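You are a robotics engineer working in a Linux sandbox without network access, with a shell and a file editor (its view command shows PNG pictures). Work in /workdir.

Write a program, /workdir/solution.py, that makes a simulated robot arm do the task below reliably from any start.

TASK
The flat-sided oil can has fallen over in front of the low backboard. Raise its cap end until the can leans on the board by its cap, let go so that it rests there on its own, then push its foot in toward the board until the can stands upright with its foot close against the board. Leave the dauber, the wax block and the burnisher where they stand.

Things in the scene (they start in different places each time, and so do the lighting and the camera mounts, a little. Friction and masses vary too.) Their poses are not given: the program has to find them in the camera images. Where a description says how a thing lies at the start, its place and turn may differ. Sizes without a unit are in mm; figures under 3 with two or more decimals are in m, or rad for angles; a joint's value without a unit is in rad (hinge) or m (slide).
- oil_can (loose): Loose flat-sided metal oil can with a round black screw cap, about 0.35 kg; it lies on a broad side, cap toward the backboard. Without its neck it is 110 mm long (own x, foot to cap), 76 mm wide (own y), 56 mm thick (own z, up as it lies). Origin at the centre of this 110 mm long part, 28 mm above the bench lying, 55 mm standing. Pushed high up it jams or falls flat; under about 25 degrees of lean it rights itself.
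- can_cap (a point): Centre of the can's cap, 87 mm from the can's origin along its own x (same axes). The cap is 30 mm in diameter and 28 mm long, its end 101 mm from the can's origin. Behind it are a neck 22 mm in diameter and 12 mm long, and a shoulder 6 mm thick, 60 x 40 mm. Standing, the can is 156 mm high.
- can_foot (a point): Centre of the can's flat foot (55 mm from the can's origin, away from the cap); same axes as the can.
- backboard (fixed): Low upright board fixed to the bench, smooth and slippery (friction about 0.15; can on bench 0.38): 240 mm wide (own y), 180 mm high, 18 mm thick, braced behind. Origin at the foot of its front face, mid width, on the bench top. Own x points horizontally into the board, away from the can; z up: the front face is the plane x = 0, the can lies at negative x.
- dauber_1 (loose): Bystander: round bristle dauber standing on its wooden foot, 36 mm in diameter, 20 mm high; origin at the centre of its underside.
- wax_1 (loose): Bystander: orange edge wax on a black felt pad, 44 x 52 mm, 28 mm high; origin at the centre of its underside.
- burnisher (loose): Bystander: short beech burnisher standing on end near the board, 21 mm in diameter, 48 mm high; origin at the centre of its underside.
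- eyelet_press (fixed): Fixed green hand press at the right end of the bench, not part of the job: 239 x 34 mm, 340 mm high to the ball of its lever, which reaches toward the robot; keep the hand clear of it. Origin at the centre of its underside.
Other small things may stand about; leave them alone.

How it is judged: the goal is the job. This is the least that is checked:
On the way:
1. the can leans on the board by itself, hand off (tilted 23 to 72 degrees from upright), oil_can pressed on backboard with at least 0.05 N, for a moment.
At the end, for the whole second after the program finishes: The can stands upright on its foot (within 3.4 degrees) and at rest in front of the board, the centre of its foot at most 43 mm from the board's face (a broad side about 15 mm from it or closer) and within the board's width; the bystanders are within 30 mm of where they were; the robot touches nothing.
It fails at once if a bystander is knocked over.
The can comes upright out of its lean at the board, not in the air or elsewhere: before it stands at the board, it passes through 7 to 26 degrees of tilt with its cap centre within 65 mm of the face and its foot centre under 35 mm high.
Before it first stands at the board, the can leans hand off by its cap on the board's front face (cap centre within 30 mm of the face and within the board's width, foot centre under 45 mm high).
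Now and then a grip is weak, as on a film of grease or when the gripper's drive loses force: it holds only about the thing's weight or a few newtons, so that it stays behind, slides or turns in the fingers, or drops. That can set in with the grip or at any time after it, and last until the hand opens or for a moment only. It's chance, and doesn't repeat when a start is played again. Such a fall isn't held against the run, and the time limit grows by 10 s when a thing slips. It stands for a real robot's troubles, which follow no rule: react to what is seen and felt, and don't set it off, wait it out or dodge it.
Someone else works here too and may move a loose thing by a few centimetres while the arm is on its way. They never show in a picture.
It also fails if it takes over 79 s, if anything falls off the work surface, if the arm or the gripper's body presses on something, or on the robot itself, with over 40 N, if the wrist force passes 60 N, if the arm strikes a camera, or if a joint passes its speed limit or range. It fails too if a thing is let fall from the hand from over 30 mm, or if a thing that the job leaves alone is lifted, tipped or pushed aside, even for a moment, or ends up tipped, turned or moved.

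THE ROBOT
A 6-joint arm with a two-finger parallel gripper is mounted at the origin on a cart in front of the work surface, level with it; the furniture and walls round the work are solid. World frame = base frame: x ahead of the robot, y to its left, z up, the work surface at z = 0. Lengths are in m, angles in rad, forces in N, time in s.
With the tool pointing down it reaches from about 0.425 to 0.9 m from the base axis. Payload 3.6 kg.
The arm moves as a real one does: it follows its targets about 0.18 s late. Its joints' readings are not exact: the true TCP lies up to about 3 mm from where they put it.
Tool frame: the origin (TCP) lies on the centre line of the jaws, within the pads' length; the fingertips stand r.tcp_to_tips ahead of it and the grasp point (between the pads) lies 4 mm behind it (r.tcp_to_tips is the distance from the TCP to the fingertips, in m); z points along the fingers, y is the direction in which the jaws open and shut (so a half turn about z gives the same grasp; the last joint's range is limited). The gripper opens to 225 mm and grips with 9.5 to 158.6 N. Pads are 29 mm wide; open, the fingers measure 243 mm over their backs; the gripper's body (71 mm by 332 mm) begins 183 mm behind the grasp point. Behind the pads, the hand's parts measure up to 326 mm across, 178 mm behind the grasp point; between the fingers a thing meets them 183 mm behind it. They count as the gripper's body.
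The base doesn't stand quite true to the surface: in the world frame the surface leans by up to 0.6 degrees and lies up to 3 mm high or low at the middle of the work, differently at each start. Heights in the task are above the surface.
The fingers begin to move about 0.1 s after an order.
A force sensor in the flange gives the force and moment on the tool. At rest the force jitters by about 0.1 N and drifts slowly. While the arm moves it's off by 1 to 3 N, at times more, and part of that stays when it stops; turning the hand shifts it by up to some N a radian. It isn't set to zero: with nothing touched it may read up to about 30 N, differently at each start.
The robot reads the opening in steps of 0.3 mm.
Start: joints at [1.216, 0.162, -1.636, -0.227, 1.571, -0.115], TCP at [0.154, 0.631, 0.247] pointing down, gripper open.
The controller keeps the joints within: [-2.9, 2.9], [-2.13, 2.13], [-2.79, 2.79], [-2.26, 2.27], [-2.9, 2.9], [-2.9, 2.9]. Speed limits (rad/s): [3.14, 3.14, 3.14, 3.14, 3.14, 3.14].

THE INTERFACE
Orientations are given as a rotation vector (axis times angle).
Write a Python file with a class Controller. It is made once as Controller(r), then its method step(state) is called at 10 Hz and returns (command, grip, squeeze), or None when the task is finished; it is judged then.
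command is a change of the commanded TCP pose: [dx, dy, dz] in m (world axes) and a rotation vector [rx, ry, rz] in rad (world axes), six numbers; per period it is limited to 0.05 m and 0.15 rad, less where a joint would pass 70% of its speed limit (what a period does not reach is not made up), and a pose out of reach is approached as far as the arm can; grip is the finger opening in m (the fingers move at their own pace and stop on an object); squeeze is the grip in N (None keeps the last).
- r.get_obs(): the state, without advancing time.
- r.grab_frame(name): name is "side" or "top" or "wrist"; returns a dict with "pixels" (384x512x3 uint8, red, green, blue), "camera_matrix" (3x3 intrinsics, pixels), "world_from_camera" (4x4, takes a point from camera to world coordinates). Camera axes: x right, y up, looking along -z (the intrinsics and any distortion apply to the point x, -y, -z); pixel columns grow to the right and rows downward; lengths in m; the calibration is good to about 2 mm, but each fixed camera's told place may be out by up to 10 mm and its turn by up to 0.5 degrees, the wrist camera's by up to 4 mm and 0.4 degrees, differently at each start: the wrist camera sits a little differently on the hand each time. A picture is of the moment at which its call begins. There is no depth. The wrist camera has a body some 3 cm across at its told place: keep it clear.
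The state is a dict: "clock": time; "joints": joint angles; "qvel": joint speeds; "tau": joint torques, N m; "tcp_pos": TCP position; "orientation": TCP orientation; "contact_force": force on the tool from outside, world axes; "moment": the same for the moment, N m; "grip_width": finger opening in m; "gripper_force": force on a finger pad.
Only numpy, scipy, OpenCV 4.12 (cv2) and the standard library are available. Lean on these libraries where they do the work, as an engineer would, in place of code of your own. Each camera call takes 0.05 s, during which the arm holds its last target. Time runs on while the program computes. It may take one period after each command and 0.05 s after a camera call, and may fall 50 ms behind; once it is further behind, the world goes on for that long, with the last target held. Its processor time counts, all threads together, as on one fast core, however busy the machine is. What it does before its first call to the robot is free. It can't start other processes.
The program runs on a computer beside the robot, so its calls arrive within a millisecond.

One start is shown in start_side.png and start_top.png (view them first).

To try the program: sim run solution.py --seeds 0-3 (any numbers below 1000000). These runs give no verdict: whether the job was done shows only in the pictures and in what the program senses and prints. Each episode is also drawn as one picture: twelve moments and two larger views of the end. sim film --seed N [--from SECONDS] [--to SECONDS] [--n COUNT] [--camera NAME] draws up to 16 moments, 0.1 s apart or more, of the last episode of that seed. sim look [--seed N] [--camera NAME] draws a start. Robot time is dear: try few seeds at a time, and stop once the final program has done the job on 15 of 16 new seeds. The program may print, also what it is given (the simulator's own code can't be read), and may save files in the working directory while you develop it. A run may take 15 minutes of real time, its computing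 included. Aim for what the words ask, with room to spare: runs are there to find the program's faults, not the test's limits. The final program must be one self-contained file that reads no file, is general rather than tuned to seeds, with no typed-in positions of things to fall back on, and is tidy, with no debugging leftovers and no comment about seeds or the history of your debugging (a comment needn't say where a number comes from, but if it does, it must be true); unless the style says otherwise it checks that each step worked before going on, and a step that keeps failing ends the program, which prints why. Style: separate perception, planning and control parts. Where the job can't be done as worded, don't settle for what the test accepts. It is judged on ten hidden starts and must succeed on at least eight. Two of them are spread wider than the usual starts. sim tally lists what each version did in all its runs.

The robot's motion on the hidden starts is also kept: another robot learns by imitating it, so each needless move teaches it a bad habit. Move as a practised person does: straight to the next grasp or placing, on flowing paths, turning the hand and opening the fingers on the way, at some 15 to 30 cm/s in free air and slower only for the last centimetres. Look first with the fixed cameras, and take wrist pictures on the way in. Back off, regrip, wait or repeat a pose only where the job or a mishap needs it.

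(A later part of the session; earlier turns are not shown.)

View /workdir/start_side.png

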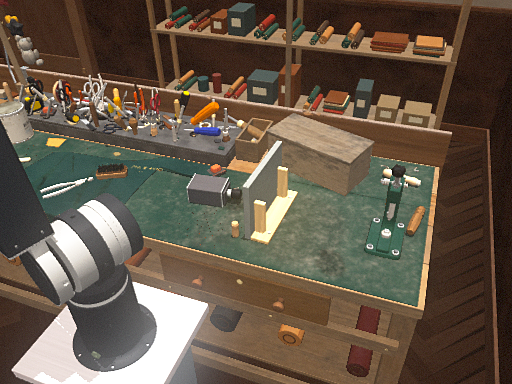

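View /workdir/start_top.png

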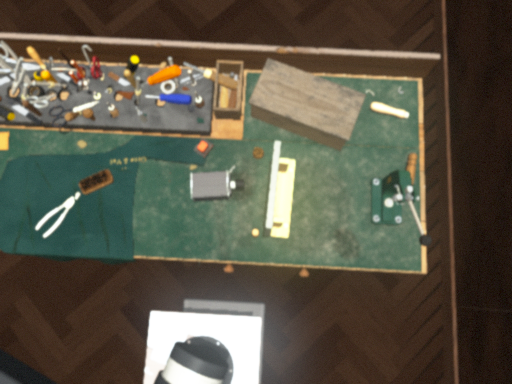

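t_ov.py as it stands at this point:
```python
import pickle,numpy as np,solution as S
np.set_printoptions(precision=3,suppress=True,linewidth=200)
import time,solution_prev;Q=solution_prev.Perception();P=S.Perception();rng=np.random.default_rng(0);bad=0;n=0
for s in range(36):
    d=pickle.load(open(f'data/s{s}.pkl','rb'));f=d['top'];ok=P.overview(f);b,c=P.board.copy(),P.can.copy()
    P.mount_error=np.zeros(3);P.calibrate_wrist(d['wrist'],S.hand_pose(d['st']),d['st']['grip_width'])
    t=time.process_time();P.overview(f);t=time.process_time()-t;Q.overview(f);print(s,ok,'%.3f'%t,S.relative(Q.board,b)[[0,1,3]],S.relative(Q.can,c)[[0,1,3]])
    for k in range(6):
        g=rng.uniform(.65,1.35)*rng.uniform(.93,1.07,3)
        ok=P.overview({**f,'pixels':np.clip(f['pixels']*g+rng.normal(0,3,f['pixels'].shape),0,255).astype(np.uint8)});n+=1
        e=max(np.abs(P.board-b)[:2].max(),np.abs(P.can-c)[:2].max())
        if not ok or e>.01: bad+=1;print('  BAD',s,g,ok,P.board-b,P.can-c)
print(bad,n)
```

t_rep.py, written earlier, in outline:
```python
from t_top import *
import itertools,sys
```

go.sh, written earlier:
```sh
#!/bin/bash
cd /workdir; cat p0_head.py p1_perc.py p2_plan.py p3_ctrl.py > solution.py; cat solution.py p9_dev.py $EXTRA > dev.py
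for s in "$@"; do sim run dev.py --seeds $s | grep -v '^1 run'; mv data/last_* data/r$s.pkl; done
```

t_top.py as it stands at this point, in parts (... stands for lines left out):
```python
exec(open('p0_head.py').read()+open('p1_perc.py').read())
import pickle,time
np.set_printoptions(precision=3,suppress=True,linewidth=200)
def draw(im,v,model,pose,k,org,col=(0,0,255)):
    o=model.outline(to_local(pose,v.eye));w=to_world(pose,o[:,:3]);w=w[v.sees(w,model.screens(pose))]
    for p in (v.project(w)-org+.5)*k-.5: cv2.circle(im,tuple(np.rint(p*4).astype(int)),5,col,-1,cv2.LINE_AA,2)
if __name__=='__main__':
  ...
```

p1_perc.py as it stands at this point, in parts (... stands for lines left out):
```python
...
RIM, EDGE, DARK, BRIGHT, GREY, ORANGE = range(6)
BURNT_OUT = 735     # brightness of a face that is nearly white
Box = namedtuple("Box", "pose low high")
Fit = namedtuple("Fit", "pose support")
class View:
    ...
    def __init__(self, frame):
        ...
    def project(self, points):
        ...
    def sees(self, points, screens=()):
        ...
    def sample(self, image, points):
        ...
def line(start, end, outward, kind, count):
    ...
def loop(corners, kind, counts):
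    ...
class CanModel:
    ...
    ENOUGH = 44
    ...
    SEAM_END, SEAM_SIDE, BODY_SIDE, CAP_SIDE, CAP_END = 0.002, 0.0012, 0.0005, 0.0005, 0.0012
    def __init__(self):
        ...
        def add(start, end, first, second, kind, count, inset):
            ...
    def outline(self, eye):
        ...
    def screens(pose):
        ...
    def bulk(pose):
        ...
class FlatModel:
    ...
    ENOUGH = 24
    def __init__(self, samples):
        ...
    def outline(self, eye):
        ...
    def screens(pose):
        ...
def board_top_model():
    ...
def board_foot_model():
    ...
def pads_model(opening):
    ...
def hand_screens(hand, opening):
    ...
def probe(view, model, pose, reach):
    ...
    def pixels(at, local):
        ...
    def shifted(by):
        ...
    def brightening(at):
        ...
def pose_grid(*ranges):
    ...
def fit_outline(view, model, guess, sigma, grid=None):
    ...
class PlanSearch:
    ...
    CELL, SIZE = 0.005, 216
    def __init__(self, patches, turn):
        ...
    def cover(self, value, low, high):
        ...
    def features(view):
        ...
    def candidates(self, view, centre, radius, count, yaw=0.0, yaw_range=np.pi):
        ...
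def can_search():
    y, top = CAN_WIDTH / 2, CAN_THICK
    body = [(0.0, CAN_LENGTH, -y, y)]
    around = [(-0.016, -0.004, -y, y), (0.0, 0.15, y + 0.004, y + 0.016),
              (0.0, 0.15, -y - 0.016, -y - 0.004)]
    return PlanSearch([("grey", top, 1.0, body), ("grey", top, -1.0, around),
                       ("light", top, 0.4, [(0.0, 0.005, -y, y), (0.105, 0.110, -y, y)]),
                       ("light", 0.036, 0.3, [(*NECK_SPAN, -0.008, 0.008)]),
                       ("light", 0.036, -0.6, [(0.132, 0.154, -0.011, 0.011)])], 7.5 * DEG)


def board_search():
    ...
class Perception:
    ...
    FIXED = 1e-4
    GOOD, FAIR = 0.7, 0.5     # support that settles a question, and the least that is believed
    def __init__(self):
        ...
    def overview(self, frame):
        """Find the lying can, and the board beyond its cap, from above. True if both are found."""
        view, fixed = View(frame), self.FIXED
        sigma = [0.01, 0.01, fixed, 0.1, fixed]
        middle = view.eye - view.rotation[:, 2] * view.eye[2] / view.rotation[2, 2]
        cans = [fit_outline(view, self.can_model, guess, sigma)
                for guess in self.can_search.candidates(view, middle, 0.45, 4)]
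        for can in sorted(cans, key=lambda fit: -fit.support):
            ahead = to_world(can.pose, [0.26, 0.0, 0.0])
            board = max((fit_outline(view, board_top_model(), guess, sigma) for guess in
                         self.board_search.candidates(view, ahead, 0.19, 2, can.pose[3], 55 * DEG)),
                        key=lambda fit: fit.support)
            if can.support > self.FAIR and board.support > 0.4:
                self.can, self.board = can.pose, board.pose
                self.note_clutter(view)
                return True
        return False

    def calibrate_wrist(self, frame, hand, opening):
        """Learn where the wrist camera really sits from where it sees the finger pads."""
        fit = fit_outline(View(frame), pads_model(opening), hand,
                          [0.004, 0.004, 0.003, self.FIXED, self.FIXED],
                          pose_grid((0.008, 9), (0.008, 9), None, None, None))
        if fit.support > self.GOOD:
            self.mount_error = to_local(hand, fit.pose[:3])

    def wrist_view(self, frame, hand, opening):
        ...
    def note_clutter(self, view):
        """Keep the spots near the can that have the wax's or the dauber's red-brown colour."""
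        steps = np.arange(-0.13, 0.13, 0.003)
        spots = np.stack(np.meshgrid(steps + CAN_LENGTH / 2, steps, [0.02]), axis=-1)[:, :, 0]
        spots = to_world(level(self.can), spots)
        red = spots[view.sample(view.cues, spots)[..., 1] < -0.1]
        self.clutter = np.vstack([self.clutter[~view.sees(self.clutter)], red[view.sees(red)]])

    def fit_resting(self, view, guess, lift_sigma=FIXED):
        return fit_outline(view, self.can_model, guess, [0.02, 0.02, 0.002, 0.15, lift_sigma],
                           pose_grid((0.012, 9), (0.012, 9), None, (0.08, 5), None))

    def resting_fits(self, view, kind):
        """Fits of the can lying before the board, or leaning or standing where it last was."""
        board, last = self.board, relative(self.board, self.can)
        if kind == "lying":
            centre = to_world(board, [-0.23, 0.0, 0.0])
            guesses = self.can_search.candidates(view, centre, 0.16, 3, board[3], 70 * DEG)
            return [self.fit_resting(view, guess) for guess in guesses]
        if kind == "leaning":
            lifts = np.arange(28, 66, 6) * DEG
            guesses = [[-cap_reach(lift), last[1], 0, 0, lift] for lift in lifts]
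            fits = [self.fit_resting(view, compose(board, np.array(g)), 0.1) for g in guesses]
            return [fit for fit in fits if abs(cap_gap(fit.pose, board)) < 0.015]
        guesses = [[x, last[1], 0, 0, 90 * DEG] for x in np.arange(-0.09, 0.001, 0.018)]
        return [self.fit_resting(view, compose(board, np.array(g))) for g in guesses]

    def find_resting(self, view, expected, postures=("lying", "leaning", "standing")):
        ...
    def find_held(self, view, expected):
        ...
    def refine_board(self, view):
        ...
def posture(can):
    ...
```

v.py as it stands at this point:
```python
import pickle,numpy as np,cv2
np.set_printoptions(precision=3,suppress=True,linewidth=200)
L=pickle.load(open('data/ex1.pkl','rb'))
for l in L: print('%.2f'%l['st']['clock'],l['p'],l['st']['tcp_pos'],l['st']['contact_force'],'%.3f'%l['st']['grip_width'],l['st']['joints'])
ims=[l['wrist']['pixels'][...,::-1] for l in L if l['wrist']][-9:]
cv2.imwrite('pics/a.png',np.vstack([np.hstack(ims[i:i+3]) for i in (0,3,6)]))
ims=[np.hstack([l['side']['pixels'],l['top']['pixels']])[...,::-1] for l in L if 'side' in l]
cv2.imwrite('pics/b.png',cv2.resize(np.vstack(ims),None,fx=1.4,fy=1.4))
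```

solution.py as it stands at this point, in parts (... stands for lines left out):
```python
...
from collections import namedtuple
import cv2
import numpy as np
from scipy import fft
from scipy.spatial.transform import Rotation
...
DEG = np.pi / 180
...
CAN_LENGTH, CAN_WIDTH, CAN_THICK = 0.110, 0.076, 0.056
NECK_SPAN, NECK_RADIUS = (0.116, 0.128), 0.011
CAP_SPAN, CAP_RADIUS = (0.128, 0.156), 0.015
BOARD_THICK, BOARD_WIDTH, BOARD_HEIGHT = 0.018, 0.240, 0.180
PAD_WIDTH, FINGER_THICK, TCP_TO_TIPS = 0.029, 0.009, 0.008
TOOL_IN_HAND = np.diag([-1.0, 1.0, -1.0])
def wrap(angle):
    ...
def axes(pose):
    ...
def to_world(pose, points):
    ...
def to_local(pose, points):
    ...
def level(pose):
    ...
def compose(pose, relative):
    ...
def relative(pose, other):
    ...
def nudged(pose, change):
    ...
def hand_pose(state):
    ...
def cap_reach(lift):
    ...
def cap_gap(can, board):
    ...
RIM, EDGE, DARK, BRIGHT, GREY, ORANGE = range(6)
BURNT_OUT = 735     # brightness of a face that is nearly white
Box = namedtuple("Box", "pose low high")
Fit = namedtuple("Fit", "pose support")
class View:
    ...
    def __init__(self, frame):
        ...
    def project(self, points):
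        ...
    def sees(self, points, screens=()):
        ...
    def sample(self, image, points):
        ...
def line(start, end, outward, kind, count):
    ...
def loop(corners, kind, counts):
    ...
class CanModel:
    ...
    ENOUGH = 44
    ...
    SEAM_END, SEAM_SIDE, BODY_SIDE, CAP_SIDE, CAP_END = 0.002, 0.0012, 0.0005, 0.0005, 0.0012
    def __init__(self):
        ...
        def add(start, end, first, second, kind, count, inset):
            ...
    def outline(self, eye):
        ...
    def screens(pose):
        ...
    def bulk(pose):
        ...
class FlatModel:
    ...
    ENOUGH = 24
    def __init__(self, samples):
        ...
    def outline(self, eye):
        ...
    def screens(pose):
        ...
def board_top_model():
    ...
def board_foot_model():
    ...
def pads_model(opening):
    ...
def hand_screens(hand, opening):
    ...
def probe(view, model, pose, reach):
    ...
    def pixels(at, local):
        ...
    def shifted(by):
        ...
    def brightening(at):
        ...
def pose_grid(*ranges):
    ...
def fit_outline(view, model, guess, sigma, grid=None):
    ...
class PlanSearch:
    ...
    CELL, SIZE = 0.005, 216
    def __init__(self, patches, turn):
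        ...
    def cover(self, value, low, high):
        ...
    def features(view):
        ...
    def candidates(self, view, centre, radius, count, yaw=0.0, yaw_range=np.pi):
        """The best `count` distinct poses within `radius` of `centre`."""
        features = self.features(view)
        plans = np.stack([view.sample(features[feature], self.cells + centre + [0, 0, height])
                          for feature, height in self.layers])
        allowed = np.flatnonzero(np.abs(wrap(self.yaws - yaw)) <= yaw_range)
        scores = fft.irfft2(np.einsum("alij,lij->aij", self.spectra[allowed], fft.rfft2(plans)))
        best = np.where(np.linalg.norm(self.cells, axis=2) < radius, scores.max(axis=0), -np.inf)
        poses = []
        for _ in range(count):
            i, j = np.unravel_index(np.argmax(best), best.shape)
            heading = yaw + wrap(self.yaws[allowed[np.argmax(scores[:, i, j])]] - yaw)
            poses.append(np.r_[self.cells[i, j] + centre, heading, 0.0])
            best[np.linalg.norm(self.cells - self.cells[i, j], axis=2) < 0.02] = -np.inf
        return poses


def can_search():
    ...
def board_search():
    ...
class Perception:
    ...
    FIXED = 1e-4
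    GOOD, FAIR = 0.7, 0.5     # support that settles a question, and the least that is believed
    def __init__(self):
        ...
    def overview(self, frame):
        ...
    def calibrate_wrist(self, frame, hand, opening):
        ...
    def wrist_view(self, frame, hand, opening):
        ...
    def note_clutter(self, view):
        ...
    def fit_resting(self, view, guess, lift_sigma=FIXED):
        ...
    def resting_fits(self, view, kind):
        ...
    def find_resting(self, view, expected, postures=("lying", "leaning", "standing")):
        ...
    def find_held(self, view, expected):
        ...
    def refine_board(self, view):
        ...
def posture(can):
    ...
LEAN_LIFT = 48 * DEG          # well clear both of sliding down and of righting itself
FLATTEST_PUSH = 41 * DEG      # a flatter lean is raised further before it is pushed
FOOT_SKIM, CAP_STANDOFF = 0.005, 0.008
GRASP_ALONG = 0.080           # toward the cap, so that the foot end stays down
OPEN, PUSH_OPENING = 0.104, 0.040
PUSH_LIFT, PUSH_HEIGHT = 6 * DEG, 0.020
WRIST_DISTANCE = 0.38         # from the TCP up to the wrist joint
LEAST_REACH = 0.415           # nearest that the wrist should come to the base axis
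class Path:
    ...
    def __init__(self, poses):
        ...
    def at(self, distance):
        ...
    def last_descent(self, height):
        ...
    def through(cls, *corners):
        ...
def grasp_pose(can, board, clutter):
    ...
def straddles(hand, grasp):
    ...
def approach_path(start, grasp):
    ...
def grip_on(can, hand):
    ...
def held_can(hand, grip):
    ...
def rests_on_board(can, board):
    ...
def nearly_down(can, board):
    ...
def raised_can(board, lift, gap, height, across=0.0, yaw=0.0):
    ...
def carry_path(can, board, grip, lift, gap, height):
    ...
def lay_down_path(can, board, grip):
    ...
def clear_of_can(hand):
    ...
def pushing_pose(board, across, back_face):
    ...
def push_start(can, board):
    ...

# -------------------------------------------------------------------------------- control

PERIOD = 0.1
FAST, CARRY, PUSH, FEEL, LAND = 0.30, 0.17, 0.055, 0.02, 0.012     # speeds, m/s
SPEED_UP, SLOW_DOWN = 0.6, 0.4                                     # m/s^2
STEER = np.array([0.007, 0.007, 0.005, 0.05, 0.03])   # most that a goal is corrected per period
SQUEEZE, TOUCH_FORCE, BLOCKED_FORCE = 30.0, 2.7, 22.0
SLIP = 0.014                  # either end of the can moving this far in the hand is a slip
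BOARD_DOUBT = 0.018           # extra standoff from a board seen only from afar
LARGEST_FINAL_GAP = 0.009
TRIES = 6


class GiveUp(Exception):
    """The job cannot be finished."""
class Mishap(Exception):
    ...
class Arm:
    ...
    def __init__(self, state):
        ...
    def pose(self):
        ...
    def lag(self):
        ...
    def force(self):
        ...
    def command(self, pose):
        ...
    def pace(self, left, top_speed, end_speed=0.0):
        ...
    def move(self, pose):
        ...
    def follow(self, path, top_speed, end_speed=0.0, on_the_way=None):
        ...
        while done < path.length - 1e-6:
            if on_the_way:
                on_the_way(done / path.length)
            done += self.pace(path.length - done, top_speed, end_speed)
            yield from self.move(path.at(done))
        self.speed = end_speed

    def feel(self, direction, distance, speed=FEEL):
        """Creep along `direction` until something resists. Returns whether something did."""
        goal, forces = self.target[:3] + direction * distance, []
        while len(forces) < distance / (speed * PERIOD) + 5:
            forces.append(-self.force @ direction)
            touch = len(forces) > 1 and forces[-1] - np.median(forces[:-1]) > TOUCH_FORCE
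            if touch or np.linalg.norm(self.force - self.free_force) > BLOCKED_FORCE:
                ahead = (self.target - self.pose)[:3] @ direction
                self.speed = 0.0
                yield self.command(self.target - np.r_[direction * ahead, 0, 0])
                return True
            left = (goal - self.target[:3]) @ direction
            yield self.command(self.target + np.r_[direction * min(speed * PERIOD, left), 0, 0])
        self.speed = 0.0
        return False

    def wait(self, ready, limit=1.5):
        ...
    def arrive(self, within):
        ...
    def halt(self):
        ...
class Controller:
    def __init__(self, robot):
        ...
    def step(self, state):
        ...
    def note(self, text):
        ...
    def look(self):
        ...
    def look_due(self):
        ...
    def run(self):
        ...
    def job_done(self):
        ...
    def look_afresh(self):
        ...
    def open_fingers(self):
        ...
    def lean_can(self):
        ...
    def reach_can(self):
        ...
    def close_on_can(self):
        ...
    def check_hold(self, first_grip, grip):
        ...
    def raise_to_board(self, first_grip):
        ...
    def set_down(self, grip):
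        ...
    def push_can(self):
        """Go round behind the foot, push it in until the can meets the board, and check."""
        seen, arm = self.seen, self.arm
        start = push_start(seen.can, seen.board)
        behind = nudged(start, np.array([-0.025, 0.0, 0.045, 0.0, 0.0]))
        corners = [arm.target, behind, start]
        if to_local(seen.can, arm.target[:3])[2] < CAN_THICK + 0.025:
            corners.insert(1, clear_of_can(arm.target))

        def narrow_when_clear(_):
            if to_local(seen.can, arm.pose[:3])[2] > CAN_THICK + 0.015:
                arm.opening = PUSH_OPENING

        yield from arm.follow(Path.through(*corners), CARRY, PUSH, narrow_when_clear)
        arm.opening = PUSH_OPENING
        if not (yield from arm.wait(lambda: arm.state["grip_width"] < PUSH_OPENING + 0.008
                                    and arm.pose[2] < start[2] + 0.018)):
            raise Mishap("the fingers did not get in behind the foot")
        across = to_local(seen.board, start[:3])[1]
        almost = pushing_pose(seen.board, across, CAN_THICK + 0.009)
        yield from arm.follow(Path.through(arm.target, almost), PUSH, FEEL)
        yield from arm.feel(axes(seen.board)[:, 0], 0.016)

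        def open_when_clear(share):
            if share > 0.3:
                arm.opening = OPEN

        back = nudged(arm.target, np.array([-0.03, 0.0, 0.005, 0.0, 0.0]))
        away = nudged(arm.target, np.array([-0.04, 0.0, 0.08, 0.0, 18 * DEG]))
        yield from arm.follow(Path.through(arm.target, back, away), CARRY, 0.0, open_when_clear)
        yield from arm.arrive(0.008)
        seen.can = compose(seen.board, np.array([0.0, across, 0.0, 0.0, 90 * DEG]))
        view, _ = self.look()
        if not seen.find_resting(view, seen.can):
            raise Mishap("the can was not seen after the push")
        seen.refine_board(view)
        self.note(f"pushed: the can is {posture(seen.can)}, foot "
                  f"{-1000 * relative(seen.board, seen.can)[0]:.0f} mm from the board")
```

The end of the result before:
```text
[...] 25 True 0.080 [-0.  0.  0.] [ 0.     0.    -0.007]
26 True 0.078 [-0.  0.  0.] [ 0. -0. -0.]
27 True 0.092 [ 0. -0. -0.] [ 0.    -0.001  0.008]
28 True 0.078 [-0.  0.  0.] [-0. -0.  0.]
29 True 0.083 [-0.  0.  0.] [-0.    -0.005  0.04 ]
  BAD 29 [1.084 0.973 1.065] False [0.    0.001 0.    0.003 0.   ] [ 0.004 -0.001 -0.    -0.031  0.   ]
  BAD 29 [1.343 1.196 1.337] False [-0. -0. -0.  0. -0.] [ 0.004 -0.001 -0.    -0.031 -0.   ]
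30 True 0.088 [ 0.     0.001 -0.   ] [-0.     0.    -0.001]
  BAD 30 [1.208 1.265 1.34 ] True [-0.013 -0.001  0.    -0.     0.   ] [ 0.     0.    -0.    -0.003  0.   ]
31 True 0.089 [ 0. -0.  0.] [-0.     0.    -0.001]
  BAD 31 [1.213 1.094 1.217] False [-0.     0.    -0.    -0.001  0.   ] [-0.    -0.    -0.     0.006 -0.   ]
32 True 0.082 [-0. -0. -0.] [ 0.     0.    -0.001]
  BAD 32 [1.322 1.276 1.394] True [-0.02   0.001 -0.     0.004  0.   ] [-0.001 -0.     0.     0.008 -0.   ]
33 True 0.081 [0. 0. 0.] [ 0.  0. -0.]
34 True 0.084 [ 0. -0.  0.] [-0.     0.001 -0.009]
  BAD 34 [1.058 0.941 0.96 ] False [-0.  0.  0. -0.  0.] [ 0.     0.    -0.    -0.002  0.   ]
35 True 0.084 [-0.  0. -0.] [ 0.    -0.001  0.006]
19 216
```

```bash
cd /workdir; python3 - <<'E'
s=open('p1_perc.py').read()
a=s.index("        cans = [fit_outline(view, self.can_model");b=s.index("    def calibrate_wrist")
s=s[:a]+'''        for guess in self.can_search.candidates(view, middle, 0.45, 5):
            can = fit_outline(view, self.can_model, guess, sigma)
            if can.support < self.FAIR:
                continue
            ahead = to_world(can.pose, [0.26, 0.0, 0.0])
            for guess in self.board_search.candidates(view, ahead, 0.19, 3, can.pose[3], 55 * DEG):
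                board = fit_outline(view, board_top_model(), guess, sigma)
                if board.support > 0.4:
                    self.can, self.board = can.pose, board.pose
                    self.note_clutter(view)
                    return True
        return False

'''+s[b:]
s=s.replace('''                       ("light", top, 0.4, [(0.0''','''                       ("light", top, 0.6, body), ("light", top, -0.6, around),
                       ("light", top, 0.4, [(0.0''').replace('("light", 0.036, 0.3,','("light", 0.036, 0.6,').replace('("light", 0.036, -0.6,','("light", 0.036, -0.9,')
open('p1_perc.py','w').write(s)
E
./go.sh; python3 t_ov.py | grep -v 'True 0.0.* \[ *-\?0\.0*[01]\? .*0\.0\?0\?[0-9]\? *\]$'
cat > t_ws.py <<'E'
from t_rep import *
import glob
P=Perception();n=0;bad=0
for p in sorted(glob.glob('data/r*.pkl')):
    L,D=load(p);b=L['steps'][-1]['board']
    for i,v,h,f,st in D:
        if f['by']=='fit_resting' and f['pose'][4]<.1 and f['support']>.65:
            P.board=b;P.can=nudged(f['pose'],np.array([.03,-.035,0,.2,0]));ok=P.find_resting(v,P.can);n+=1
            e=relative(f['pose'],P.can)*U
            if not ok or np.abs(e[[0,1,3]]).max()>4:bad+=1;print(p,i,ok,e,relative(P.can,h)*U)
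print(bad,n)
E
python3 t_ws.py
```

```text
  BAD 1 [1.098 1.179 1.168] True [-0.022 -0.008 -0.    -0.     0.   ] [ 0.     0.     0.    -0.001  0.   ]
  BAD 1 [1.268 1.316 1.2  ] True [-0.022 -0.007 -0.    -0.006  0.   ] [ 0.    -0.     0.    -0.002  0.   ]
  BAD 1 [1.113 1.216 1.216] True [-0.022 -0.008 -0.    -0.001  0.   ] [ 0.    -0.    -0.     0.001  0.   ]
  BAD 3 [0.986 0.88  0.933] False [ 0.     0.001 -0.     0.001  0.   ] [ 0.    -0.    -0.    -0.001 -0.   ]
  BAD 3 [1.176 1.04  1.099] False [ 0.     0.001 -0.     0.001  0.   ] [ 0.    -0.    -0.    -0.001 -0.   ]
  BAD 4 [1.216 1.363 1.212] False [ 0.  0.  0. -0. -0.] [ 0.     0.     0.    -0.001  0.   ]
  BAD 5 [1.137 1.041 1.057] False [0. 0. 0. 0. 0.] [0. 0. 0. 0. 0.]
  BAD 5 [0.914 0.799 0.853] False [ 0.    -0.    -0.     0.001  0.   ] [-0.  0. -0. -0. -0.]
  BAD 6 [1.283 1.23  1.3  ] False [-0. -0.  0.  0. -0.] [-0.001  0.    -0.     0.004 -0.   ]
  BAD 6 [1.107 1.03  1.077] False [-0. -0.  0.  0. -0.] [-0.001  0.    -0.     0.004 -0.   ]
  BAD 6 [1.217 1.15  1.193] False [-0.  0. -0. -0. -0.] [-0.     0.    -0.     0.002 -0.   ]
  BAD 6 [0.748 0.816 0.778] True [-0.021 -0.001 -0.     0.001 -0.   ] [-0.     0.    -0.     0.002 -0.   ]
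  BAD 7 [1.102 1.265 1.206] False [0. 0. 0. 0. 0.] [0. 0. 0. 0. 0.]
  BAD 8 [1.232 1.099 1.149] False [ 0.  0. -0.  0. -0.] [ 0.     0.    -0.    -0.004 -0.   ]
13 True 0.063 [-0. -0. -0.] [ 0.    -0.001  0.011]
  BAD 14 [1.115 1.178 1.164] True [-0.022 -0.006 -0.     0.002  0.   ] [ 0.     0.     0.    -0.005  0.   ]
  BAD 14 [1.07  1.147 1.023] True [-0.022 -0.006 -0.     0.002 -0.   ] [ 0.     0.     0.    -0.004 -0.   ]
  BAD 21 [0.867 0.77  0.792] False [0. 0. 0. 0. 0.] [-0.     0.     0.     0.002  0.   ]
  BAD 23 [1.03  0.99  1.009] False [-0.001  0.001  0.     0.001  0.   ] [-0.     0.    -0.     0.001 -0.   ]
  BAD 29 [1.084 0.973 1.065] False [0.    0.001 0.    0.003 0.   ] [-0.001 -0.     0.     0.007 -0.   ]
  BAD 29 [1.343 1.196 1.337] False [-0. -0.  0.  0.  0.] [ 0.001 -0.     0.    -0.006  0.   ]
  BAD 30 [1.09  1.066 1.078] True [ 0.012  0.002 -0.    -0.001 -0.   ] [ 0.    -0.    -0.     0.003 -0.   ]
  BAD 30 [1.082 1.16  1.059] True [ 0.012  0.002 -0.    -0.002 -0.   ] [ 0.  0. -0.  0. -0.]
  BAD 30 [1.251 1.192 1.335] True [ 0.012  0.002 -0.    -0.003  0.   ] [ 0.    -0.    -0.    -0.008  0.   ]
  BAD 30 [1.056 0.956 0.989] True [ 0.012  0.002 -0.    -0.002  0.   ] [-0.001  0.    -0.     0.007 -0.   ]
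  BAD 32 [1.322 1.276 1.394] True [-0.02   0.001 -0.     0.004  0.   ] [-0.001 -0.     0.     0.008 -0.   ]
  BAD 33 [0.787 0.882 0.829] True [-0.014  0.001 -0.     0.002  0.   ] [ 0.001 -0.    -0.    -0.006 -0.   ]
26 216
0 101
```

```bash
cd /workdir; cat > t_dbg.py <<'E'
import pickle,numpy as np,solution as S
np.set_printoptions(precision=3,suppress=True,linewidth=200)
P=S.Perception();o=S.fit_outline
for s,g in((23,[1.03,.99,1.009]),(3,[.986,.88,.933]),(5,[1.137,1.041,1.057]),(7,[1.102,1.265,1.206]),(6,[1.107,1.03,1.077])):
    f=pickle.load(open(f'data/s{s}.pkl','rb'))['top']
    def fo(v,m,*a):
        r=o(v,m,*a);print('  ',type(m).__name__,a[0][[0,1,3]],r.pose[[0,1,3]],r.support);return r
    S.fit_outline=fo;print(s);P.overview(f);print(' -');P.overview({**f,'pixels':np.clip(f['pixels']*np.array(g)+np.random.normal(0,3,f['pixels'].shape),0,255).astype(np.uint8)})
E
python3 t_dbg.py
```

```text
23
   CanModel [0.12  0.02  1.571] [0.12  0.033 1.532] 0.38095238095238093
   CanModel [ 0.555  0.06  -1.833] [ 0.564  0.058 -1.879] 0.8082191780821918
   FlatModel [ 0.51  -0.18  -1.676] [ 0.512 -0.178 -1.703] 0.8035714285714286
 -
   CanModel [0.12  0.02  1.571] [0.12  0.033 1.516] 0.4126984126984127
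   CanModel [0.14  0.025 1.833] [0.13  0.034 1.731] 0.25396825396825395
   CanModel [0.1   0.025 1.309] [0.118 0.034 1.494] 0.4444444444444444
   CanModel [0.16  0.03  1.963] [0.148 0.036 1.872] 0.30158730158730157
   CanModel [ 0.56   0.06  -1.833] [ 0.564  0.058 -1.876] 0.7808219178082192
   FlatModel [ 0.51  -0.18  -1.676] [ 0.511 -0.178 -1.703] 0.8035714285714286
3
   CanModel [ 0.47   0.08  -1.702] [ 0.468  0.078 -1.639] 0.8412698412698413
   FlatModel [ 0.49  -0.186 -1.396] [ 0.495 -0.18  -1.43 ] 0.6785714285714286
 -
   CanModel [0.12  0.015 1.571] [0.12  0.022 1.56 ] 0.31746031746031744
   CanModel [ 0.12  -0.04  -1.571] [ 0.12  -0.057 -1.577] 0.3333333333333333
   CanModel [0.1   0.02  1.309] [0.109 0.021 1.36 ] 0.25396825396825395
   CanModel [0.2  0.01 2.88] [0.191 0.017 2.871] 0.25396825396825395
   CanModel [ 0.075 -0.125 -3.011] [ 0.076 -0.131 -3.099] 0.28888888888888886
5
   CanModel [0.119 0.024 1.571] [0.12  0.037 1.554] 0.4126984126984127
   CanModel [ 0.459  0.134 -1.833] [ 0.462  0.131 -1.859] 0.8266666666666667
   FlatModel [ 0.444 -0.133 -1.606] [ 0.445 -0.13  -1.604] 0.6964285714285714
 -
   CanModel [0.119 0.024 1.571] [0.12  0.037 1.571] 0.4603174603174603
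   CanModel [0.139 0.029 1.833] [0.123 0.038 1.691] 0.36507936507936506
   CanModel [0.159 0.034 1.963] [0.149 0.044 1.908] 0.25396825396825395
   CanModel [0.099 0.029 1.309] [0.114 0.037 1.45 ] 0.3968253968253968
   CanModel [ 0.114 -0.031 -1.571] [ 0.119 -0.046 -1.576] 0.4126984126984127
7
   CanModel [ 0.527  0.174 -1.44 ] [ 0.529  0.172 -1.436] 0.9726027397260274
   FlatModel [ 0.509 -0.085 -1.606] [ 0.511 -0.083 -1.624] 0.9821428571428571
 -
   CanModel [0.122 0.024 1.571] [0.122 0.035 1.569] 0.4603174603174603
   CanModel [0.102 0.029 1.309] [0.113 0.037 1.381] 0.3333333333333333
   CanModel [ 0.112 -0.036 -1.44 ] [ 0.117 -0.049 -1.469] 0.3968253968253968
   CanModel [0.142 0.029 1.833] [0.128 0.036 1.659] 0.38095238095238093
   CanModel [ 0.077 -0.126 -3.142] [ 0.077 -0.127 -3.149] 0.36363636363636365
6
   CanModel [0.116 0.023 1.571] [0.118 0.033 1.57 ] 0.4126984126984127
   CanModel [0.141 0.028 1.833] [0.122 0.033 1.632] 0.3968253968253968
   CanModel [0.096 0.028 1.309] [0.116 0.033 1.541] 0.42857142857142855
   CanModel [ 0.521 -0.017 -1.702] [ 0.516 -0.018 -1.646] 0.8356164383561644
   FlatModel [ 0.517 -0.252 -1.536] [ 0.515 -0.249 -1.542] 0.7678571428571429
 -
   CanModel [0.116 0.023 1.571] [0.118 0.033 1.563] 0.4603174603174603
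   CanModel [0.141 0.028 1.833] [0.124 0.034 1.676] 0.3492063492063492
   CanModel [0.096 0.028 1.309] [0.114 0.032 1.494] 0.42857142857142855
   CanModel [0.161 0.033 1.963] [0.153 0.033 1.927] 0.30158730158730157
   CanModel [0.076 0.033 1.178] [0.078 0.033 1.218] 0.2222222222222222
```

```bash
cd /workdir; python3 - <<'E'
s=open('p1_perc.py').read()
s=s.replace('''        best = np.where(np.linalg.norm(self.cells, axis=2) < radius, scores.max(axis=0), -np.inf)
''','''        reach = np.linalg.norm((self.cells + centre)[..., :2], axis=2)
        near = (np.linalg.norm(self.cells, axis=2) < radius) & (reach > 0.33) & (reach < 0.9)
        best = np.where(near, scores.max(axis=0), -np.inf)
''').replace("distinct poses within `radius` of `centre`.","distinct poses within `radius` of `centre` and the arm's reach.")
open('p1_perc.py','w').write(s)
E
./go.sh; python3 t_ov.py | grep -v 'True 0.0.* \[ *-\?0\.0*[01]\? .*0\.0\?0\?[0-9]\? *\]$'; python3 t_ws.py; awk 'length>100{print FNR}' solution.py
```

```text
  BAD 1 [1.098 1.179 1.168] True [-0.022 -0.008 -0.    -0.     0.   ] [ 0.     0.     0.    -0.001  0.   ]
  BAD 1 [1.268 1.316 1.2  ] True [-0.022 -0.007 -0.    -0.006  0.   ] [ 0.    -0.     0.    -0.002  0.   ]
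  BAD 1 [1.113 1.216 1.216] True [-0.022 -0.008 -0.    -0.001  0.   ] [ 0.    -0.    -0.     0.001  0.   ]
  BAD 3 [1.176 1.04  1.099] False [ 0.  0.  0. -0. -0.] [-0.002  0.     0.     0.018 -0.   ]
  BAD 5 [0.914 0.799 0.853] False [ 0.    -0.    -0.     0.001  0.   ] [-0.  0. -0. -0. -0.]
  BAD 6 [1.107 1.03  1.077] False [ 0.     0.001  0.    -0.002  0.   ] [-0.001  0.     0.     0.004  0.   ]
  BAD 6 [0.748 0.816 0.778] True [-0.021 -0.001 -0.     0.001 -0.   ] [-0.     0.    -0.     0.002 -0.   ]
  BAD 7 [1.102 1.265 1.206] True [ 0.383 -0.     0.     1.624 -0.   ] [-0.077 -0.286  0.     1.411 -0.   ]
13 True 0.079 [-0. -0. -0.] [ 0.    -0.001  0.011]
  BAD 14 [1.115 1.178 1.164] True [-0.022 -0.006 -0.     0.002  0.   ] [ 0.     0.     0.    -0.005  0.   ]
  BAD 14 [1.07  1.147 1.023] True [-0.022 -0.006 -0.     0.002 -0.   ] [ 0.     0.     0.    -0.004 -0.   ]
  BAD 21 [0.867 0.77  0.792] False [0. 0. 0. 0. 0.] [-0.     0.     0.     0.002  0.   ]
  BAD 30 [1.09  1.066 1.078] True [ 0.012  0.002 -0.    -0.001 -0.   ] [ 0.    -0.    -0.     0.003 -0.   ]
  BAD 30 [1.082 1.16  1.059] True [ 0.012  0.002 -0.    -0.002 -0.   ] [ 0.  0. -0.  0. -0.]
  BAD 30 [1.251 1.192 1.335] True [ 0.012  0.002 -0.    -0.003  0.   ] [ 0.    -0.    -0.    -0.008  0.   ]
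  BAD 30 [1.056 0.956 0.989] True [ 0.012  0.002 -0.    -0.002  0.   ] [-0.001  0.    -0.     0.007 -0.   ]
  BAD 32 [1.322 1.276 1.394] True [-0.02   0.001 -0.     0.004  0.   ] [-0.001 -0.     0.     0.008 -0.   ]
  BAD 33 [0.787 0.882 0.829] True [-0.014  0.001 -0.     0.002  0.   ] [ 0.001 -0.    -0.    -0.006 -0.   ]
17 216
0 101
```

```bash
cd /workdir; sed -i 's/            if can.support < self.FAIR:/            if can.support < 0.58:/' p1_perc.py; ./go.sh; python3 - <<'E'
import pickle,numpy as np,solution as S
P=S.Perception();o=S.fit_outline;out=[]
def fo(v,m,*a):
    r=o(v,m,*a);out.append('%s%d'%(type(m).__name__[0],r.support*100));return r
S.fit_outline=fo
for s in range(36): P.overview(pickle.load(open(f'data/s{s}.pkl','rb'))['top']);out.append('|')
print(*out)
E
sim run solution.py --seeds 200-207 | grep -v drawn
```

```text
C78 F100 | C94 F66 | C77 F100 | C84 F67 | C70 F96 | C82 F69 | C83 F76 | C97 F98 | C93 F98 | C83 F75 | C90 F100 | C73 F100 | C70 F69 | C92 F69 | C87 F67 | C77 F100 | C86 F76 | C93 F96 | C68 F100 | C72 F100 | C76 F57 | C93 F73 | C90 F71 | C80 F80 | C88 F76 | C79 F92 | C93 F98 | C74 F98 | C85 F100 | C85 F66 | C87 F55 | C86 F76 | C93 F69 | C90 F67 | C95 F96 | C91 F100 |
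seed 200: ran (14.65 s)
  peaks (forces smoothed over 0.04 s; joint_speed as a share of its limit): {'wrist_N': 17.52, 'joint_speed': 0.26}
  printed:
      8.4 s  let go: the can is leaning, 39 degrees from upright, cap 0 mm from the board
     13.3 s  pushed: the can is standing, foot 1 mm from the board
     13.3 s  the can stands at the board
seed 201: ran (14.76 s, 0.06 s of it while the program computed)
  peaks (forces smoothed over 0.04 s; joint_speed as a share of its limit): {'wrist_N': 21.97, 'joint_speed': 0.31}
  printed:
      8.7 s  let go: the can is leaning, 40 degrees from upright, cap -3 mm from the board
     13.4 s  pushed: the can is standing, foot -0 mm from the board
     13.4 s  the can stands at the board
seed 202: ran (17.05 s)
  peaks (forces smoothed over 0.04 s; joint_speed as a share of its limit): {'wrist_N': 16.01, 'joint_speed': 0.31}
  printed:
      8.1 s  let go: the can is leaning, 41 degrees from upright, cap -1 mm from the board
     12.3 s  pushed: the can is standing, foot 10 mm from the board
     15.7 s  pushed: the can is standing, foot 1 mm from the board
     15.7 s  the can stands at the board
seed 203: ran (14.7 s)
  peaks (forces smoothed over 0.04 s; joint_speed as a share of its limit): {'wrist_N': 22.94, 'joint_speed': 0.25}
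  printed:
      8.6 s  let go: the can is leaning, 40 degrees from upright, cap 2 mm from the board
     13.3 s  pushed: the can is standing, foot 2 mm from the board
     13.3 s  the can stands at the board
seed 204: ran (16.85 s)
  peaks (forces smoothed over 0.04 s; joint_speed as a share of its limit): {'wrist_N': 18.75, 'joint_speed': 0.27}
  printed:
      4.6 s  the can is slipping in the fingers; looking again
     10.8 s  let go: the can is leaning, 40 degrees from upright, cap 0 mm from the board
     15.5 s  pushed: the can is standing, foot 1 mm from the board
     15.5 s  the can stands at the board
seed 205: ran (14.9 s)
  peaks (forces smoothed over 0.04 s; joint_speed as a share of its limit): {'wrist_N': 22.41, 'joint_speed': 0.23}
  printed:
      8.7 s  let go: the can is leaning, 40 degrees from upright, cap 1 mm from the board
     13.6 s  pushed: the can is standing, foot 3 mm from the board
     13.6 s  the can stands at the board
seed 206: ran (14.71 s, 0.11 s of it while the program computed)
  peaks (forces smoothed over 0.04 s; joint_speed as a share of its limit): {'wrist_N': 25.26, 'joint_speed': 0.32}
  printed:
      8.5 s  let go: the can is leaning, 39 degrees from upright, cap 2 mm from the board
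     13.2 s  pushed: the can is standing, foot 4 mm from the board
     13.2 s  the can stands at the board
seed 207: ran (14.5 s)
  peaks (forces smoothed over 0.04 s; joint_speed as a share of its limit): {'wrist_N': 12.31, 'joint_speed': 0.28}
  printed:
      8.4 s  let go: the can is leaning, 40 degrees from upright, cap -1 mm from the board
     13.2 s  pushed: the can is standing, foot 2 mm from the board
     13.2 s  the can stands at the board
8 run
```

```bash
cd /workdir; python3 - <<'E'
def rep(f,*pairs):
    s=open(f).read()
    for a,b in pairs:
        assert a in s,a
        s=s.replace(a,b)
    open(f,'w').write(s)
rep('p3_ctrl.py',("def feel(self, direction, distance, speed=FEEL):","def feel(self, direction, distance, speed=FEEL, threshold=TOUCH_FORCE):"),
("np.median(forces[:-1]) > TOUCH_FORCE","np.median(forces[:-1]) > threshold"),
("axes(seen.board)[:, 0], 0.016)","axes(seen.board)[:, 0], 0.016, threshold=SEATED_FORCE)"),
("SQUEEZE, TOUCH_FORCE, BLOCKED_FORCE = 30.0, 2.7, 22.0\n","SQUEEZE, TOUCH_FORCE, BLOCKED_FORCE = 30.0, 2.7, 22.0\nSEATED_FORCE = 5.0            # well above the drag of the can on the bench\n"))
E
./go.sh; sim run solution.py --seeds 300-307 | grep -v 'printed\|stands at'
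```

```bash
cd /workdir; sim run solution.py --seeds 308-315 | grep -v 'printed\|stands at'
```

```text
seed 300: ran (15.1 s)
  peaks (forces smoothed over 0.04 s; joint_speed as a share of its limit): {'wrist_N': 24.53, 'joint_speed': 0.28}
      8.8 s  let go: the can is leaning, 39 degrees from upright, cap -2 mm from the board
     13.8 s  pushed: the can is standing, foot 1 mm from the board
seed 301: ran (14.84 s, 0.24 s of it while the program computed)
  peaks (forces smoothed over 0.04 s; joint_speed as a share of its limit): {'wrist_N': 20.16, 'joint_speed': 0.34}
      8.4 s  let go: the can is leaning, 40 degrees from upright, cap 1 mm from the board
     13.4 s  pushed: the can is standing, foot 2 mm from the board
seed 302: ran (14.84 s, 0.14 s of it while the program computed)
  peaks (forces smoothed over 0.04 s; joint_speed as a share of its limit): {'wrist_N': 26.81, 'joint_speed': 0.31}
      8.6 s  let go: the can is leaning, 39 degrees from upright, cap -0 mm from the board
     13.5 s  pushed: the can is standing, foot 2 mm from the board
seed 303: ran (14.4 s)
  peaks (forces smoothed over 0.04 s; joint_speed as a share of its limit): {'wrist_N': 14.17, 'joint_speed': 0.3}
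      8.3 s  let go: the can is leaning, 39 degrees from upright, cap 3 mm from the board
     13.1 s  pushed: the can is standing, foot 2 mm from the board
seed 304: ran (14.92 s, 0.12 s of it while the program computed)
  peaks (forces smoothed over 0.04 s; joint_speed as a share of its limit): {'wrist_N': 23.77, 'joint_speed': 0.26}
      8.7 s  let go: the can is leaning, 39 degrees from upright, cap -3 mm from the board
     13.4 s  pushed: the can is standing, foot -0 mm from the board
seed 305: ran (14.4 s, 0.1 s of it while the program computed)
  peaks (forces smoothed over 0.04 s; joint_speed as a share of its limit): {'wrist_N': 18.55, 'joint_speed': 0.27}
      8.2 s  let go: the can is leaning, 40 degrees from upright, cap -2 mm from the board
     12.9 s  pushed: the can is standing, foot 0 mm from the board
seed 306: ran (14.8 s, 0.1 s of it while the program computed)
  peaks (forces smoothed over 0.04 s; joint_speed as a share of its limit): {'wrist_N': 17.39, 'joint_speed': 0.35}
      8.6 s  let go: the can is leaning, 40 degrees from upright, cap -2 mm from the board
     13.3 s  pushed: the can is standing, foot 0 mm from the board
seed 307: ran (15.0 s)
  peaks (forces smoothed over 0.04 s; joint_speed as a share of its limit): {'wrist_N': 21.08, 'joint_speed': 0.34}
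      8.7 s  let go: the can is leaning, 40 degrees from upright, cap -4 mm from the board
     13.7 s  pushed: the can is standing, foot -2 mm from the board
seed 300 drawn, picture: /workdir/pics/film_78_300.png
seed 301 drawn, picture: /workdir/pics/film_78_301.png
seed 302 drawn, picture: /workdir/pics/film_78_302.png
seed 303 drawn, picture: /workdir/pics/film_78_303.png
seed 304 drawn, picture: /workdir/pics/film_78_304.png
seed 305 drawn, picture: /workdir/pics/film_78_305.png
seed 306 drawn, picture: /workdir/pics/film_78_306.png
seed 307 drawn, picture: /workdir/pics/film_78_307.png
8 run
```

```text
seed 308: ran (14.84 s, 0.24 s of it while the program computed)
  peaks (forces smoothed over 0.04 s; joint_speed as a share of its limit): {'wrist_N': 18.83, 'joint_speed': 0.3}
      8.3 s  let go: the can is leaning, 40 degrees from upright, cap 0 mm from the board
     13.4 s  pushed: the can is standing, foot 2 mm from the board
seed 309: ran (14.81 s, 0.11 s of it while the program computed)
  peaks (forces smoothed over 0.04 s; joint_speed as a share of its limit): {'wrist_N': 18.86, 'joint_speed': 0.26}
      8.6 s  let go: the can is leaning, 38 degrees from upright, cap -1 mm from the board
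     13.3 s  pushed: the can is standing, foot 2 mm from the board
seed 310: ran (14.1 s)
  peaks (forces smoothed over 0.04 s; joint_speed as a share of its limit): {'wrist_N': 15.12, 'joint_speed': 0.31}
      7.9 s  let go: the can is leaning, 41 degrees from upright, cap 2 mm from the board
     12.8 s  pushed: the can is standing, foot 2 mm from the board
seed 311: ran (14.45 s, 0.05 s of it while the program computed)
  peaks (forces smoothed over 0.04 s; joint_speed as a share of its limit): {'wrist_N': 11.61, 'joint_speed': 0.26}
      8.2 s  let go: the can is leaning, 40 degrees from upright, cap 0 mm from the board
     13.1 s  pushed: the can is standing, foot 2 mm from the board
seed 312: ran (14.9 s)
  peaks (forces smoothed over 0.04 s; joint_speed as a share of its limit): {'wrist_N': 22.71, 'joint_speed': 0.27}
      8.8 s  let go: the can is leaning, 40 degrees from upright, cap 1 mm from the board
     13.6 s  pushed: the can is standing, foot 2 mm from the board
seed 313: ran (14.35 s)
  peaks (forces smoothed over 0.04 s; joint_speed as a share of its limit): {'wrist_N': 27.51, 'joint_speed': 0.3}
      8.2 s  let go: the can is leaning, 39 degrees from upright, cap 2 mm from the board
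     13.0 s  pushed: the can is standing, foot 2 mm from the board
seed 314: ran (14.81 s, 0.11 s of it while the program computed)
  peaks (forces smoothed over 0.04 s; joint_speed as a share of its limit): {'wrist_N': 22.39, 'joint_speed': 0.29}
      8.6 s  let go: the can is leaning, 39 degrees from upright, cap -1 mm from the board
     13.3 s  pushed: the can is standing, foot 1 mm from the board
seed 315: ran (14.59 s, 0.09 s of it while the program computed)
  peaks (forces smoothed over 0.04 s; joint_speed as a share of its limit): {'wrist_N': 19.03, 'joint_speed': 0.31}
      8.3 s  let go: the can is leaning, 39 degrees from upright, cap -0 mm from the board
     13.2 s  pushed: the can is standing, foot 1 mm from the board
seed 308 drawn, picture: /workdir/pics/film_86_308.png
seed 309 drawn, picture: /workdir/pics/film_86_309.png
seed 310 drawn, picture: /workdir/pics/film_86_310.png
seed 311 drawn, picture: /workdir/pics/film_86_311.png
seed 312 drawn, picture: /workdir/pics/film_86_312.png
seed 313 drawn, picture: /workdir/pics/film_86_313.png
seed 314 drawn, picture: /workdir/pics/film_86_314.png
seed 315 drawn, picture: /workdir/pics/film_86_315.png
8 run
```

```bash
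cd /workdir; python3 - <<'E'
import cv2,glob,numpy as np
ims=[]
for s in range(300,316):
    im=cv2.imread(glob.glob(f'pics/film_*_{s}.png')[0])
    a=np.hstack([im[830:1050,130:470],im[800:1020,750:1010]]);a=(255*(a/255.)**.6).astype(np.uint8)
    cv2.putText(a,str(s),(5,20),0,.6,(0,255,255),2);ims.append(a)
ims+= [ims[0]*0]*2
cv2.imwrite('pics/a.png',np.vstack([np.hstack(ims[i:i+3]) for i in range(0,18,3)]))
E
sim film --seed 306 --from 7 --to 13 --n 16; sim tally | tail -12; grep -n -i 'seed\|debug\|pickle\|open(' solution.py
```

View /workdir/pics/a.png

```text
picture: /workdir/pics/part_2_306.png
version 2, ex1.py: 1 runs, on seeds 0; peak wrist force 4 N, highest fall 0 mm, largest shift of a thing to be left alone 0 mm
version 3, dev.py: 1 runs, on seeds 0; peak wrist force 4 N, highest fall 0 mm, largest shift of a thing to be left alone 0 mm
version 4, dev.py: 1 runs, on seeds 0; peak wrist force 11 N, highest fall 0 mm, largest shift of a thing to be left alone 0 mm
version 5, dev.py: 6 runs, on seeds 0-5; peak wrist force 22 N, highest fall 1 mm, largest shift of a thing to be left alone 0 mm
version 6, dev.py: 5 runs, on seeds 1,4-7; peak wrist force 32 N, highest fall 0 mm, largest shift of a thing to be left alone 0 mm
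version 7, dev.py: 1 runs, on seeds 8; peak wrist force 24 N, highest fall 9 mm, largest shift of a thing to be left alone 0 mm
version 8, dev.py: 1 runs, on seeds 9; peak wrist force 18 N, highest fall 2 mm, largest shift of a thing to be left alone 0 mm
version 9, dev.py: 1 runs, on seeds 10; peak wrist force 21 N, highest fall 5 mm, largest shift of a thing to be left alone 0 mm
version 10, solution.py: 8 runs, on seeds 100-107; peak wrist force 28 N, highest fall 0 mm, largest shift of a thing to be left alone 0 mm
version 11, dev.py: 1 runs, on seeds 105; peak wrist force 14 N, highest fall 0 mm, largest shift of a thing to be left alone 0 mm
version 12, solution.py: 8 runs, on seeds 200-207; peak wrist force 25 N, highest fall 1 mm, largest shift of a thing to be left alone 0 mm
version 13, solution.py as it stands: 16 runs, on seeds 300-315; peak wrist force 28 N, highest fall 0 mm, largest shift of a thing to be left alone 0 mm
```

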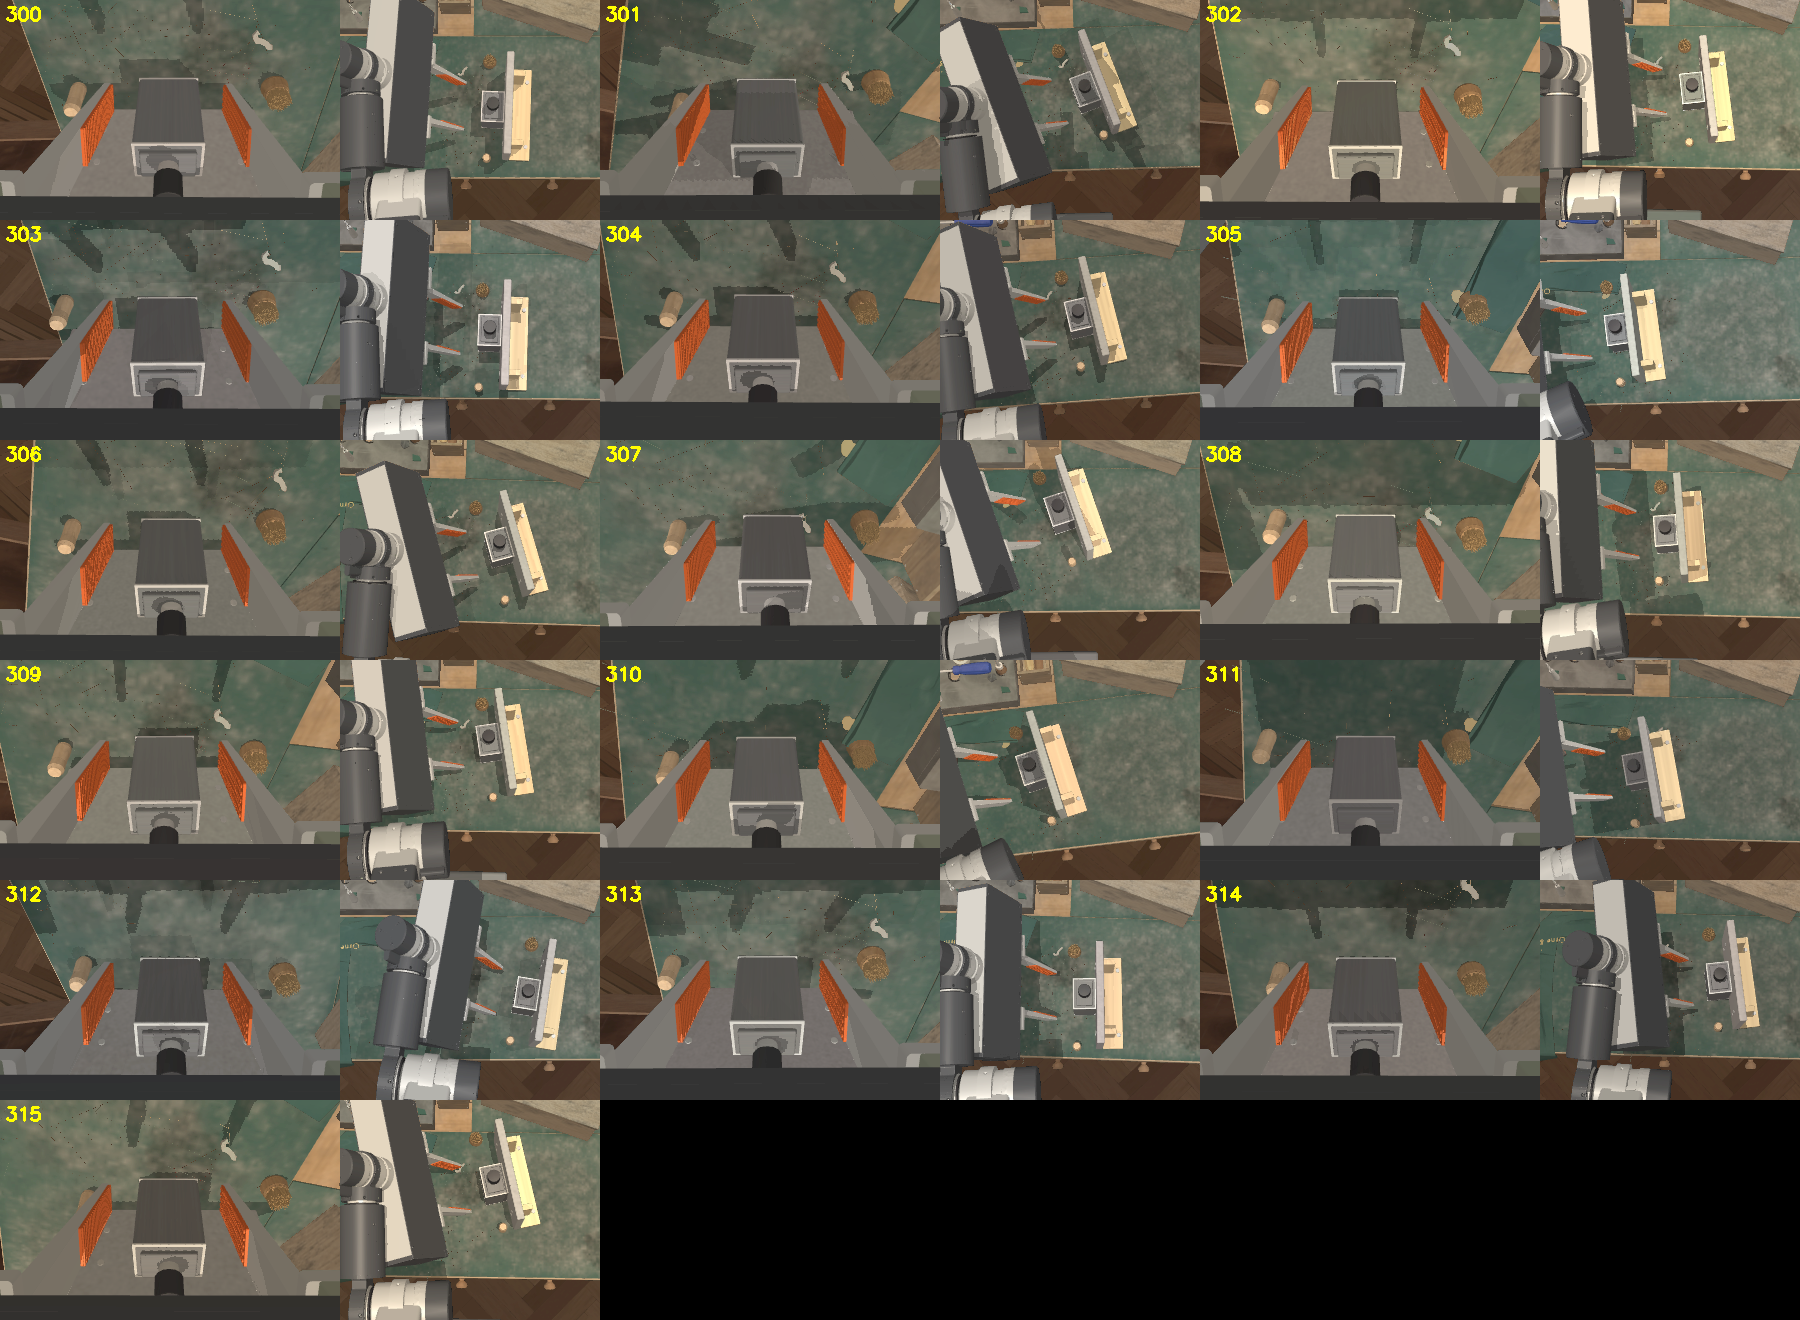

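View /workdir/pics/part_2_306.png

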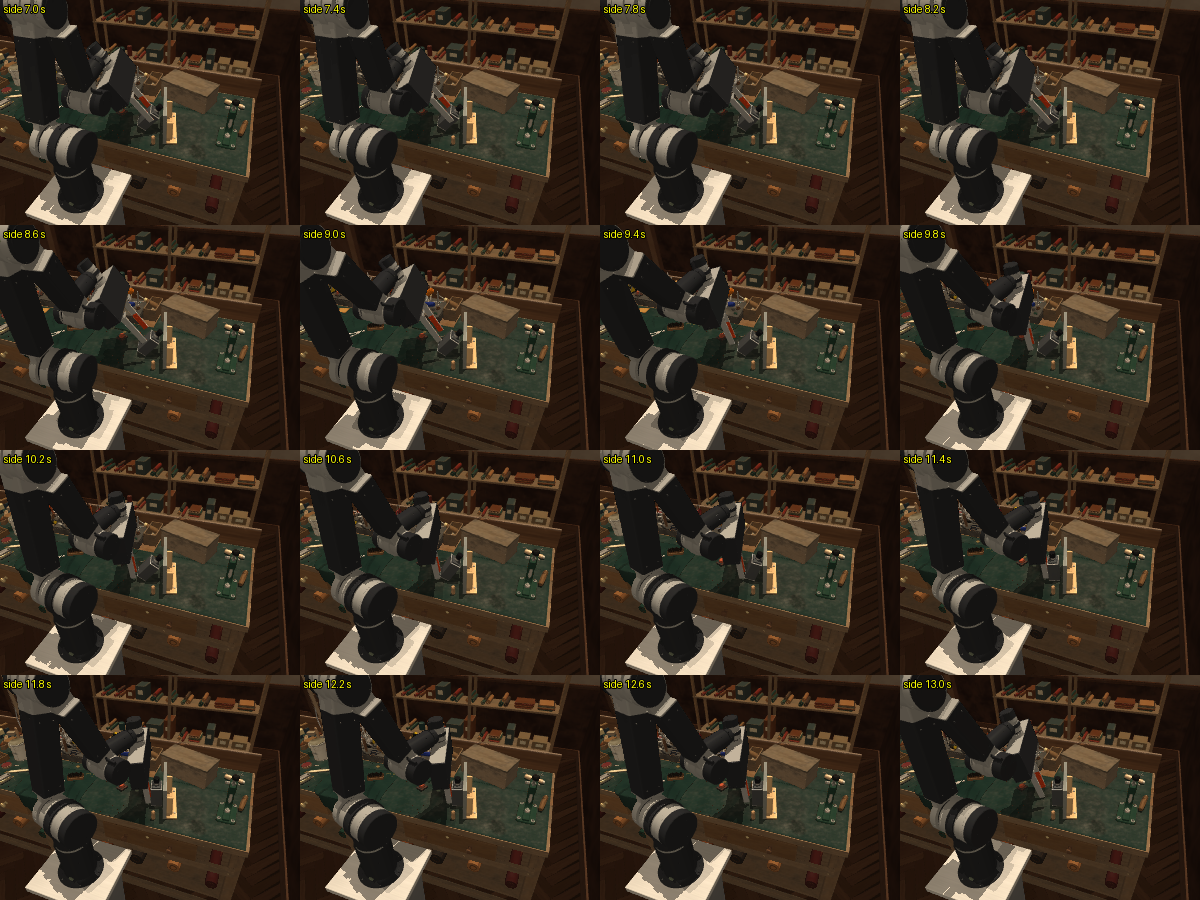

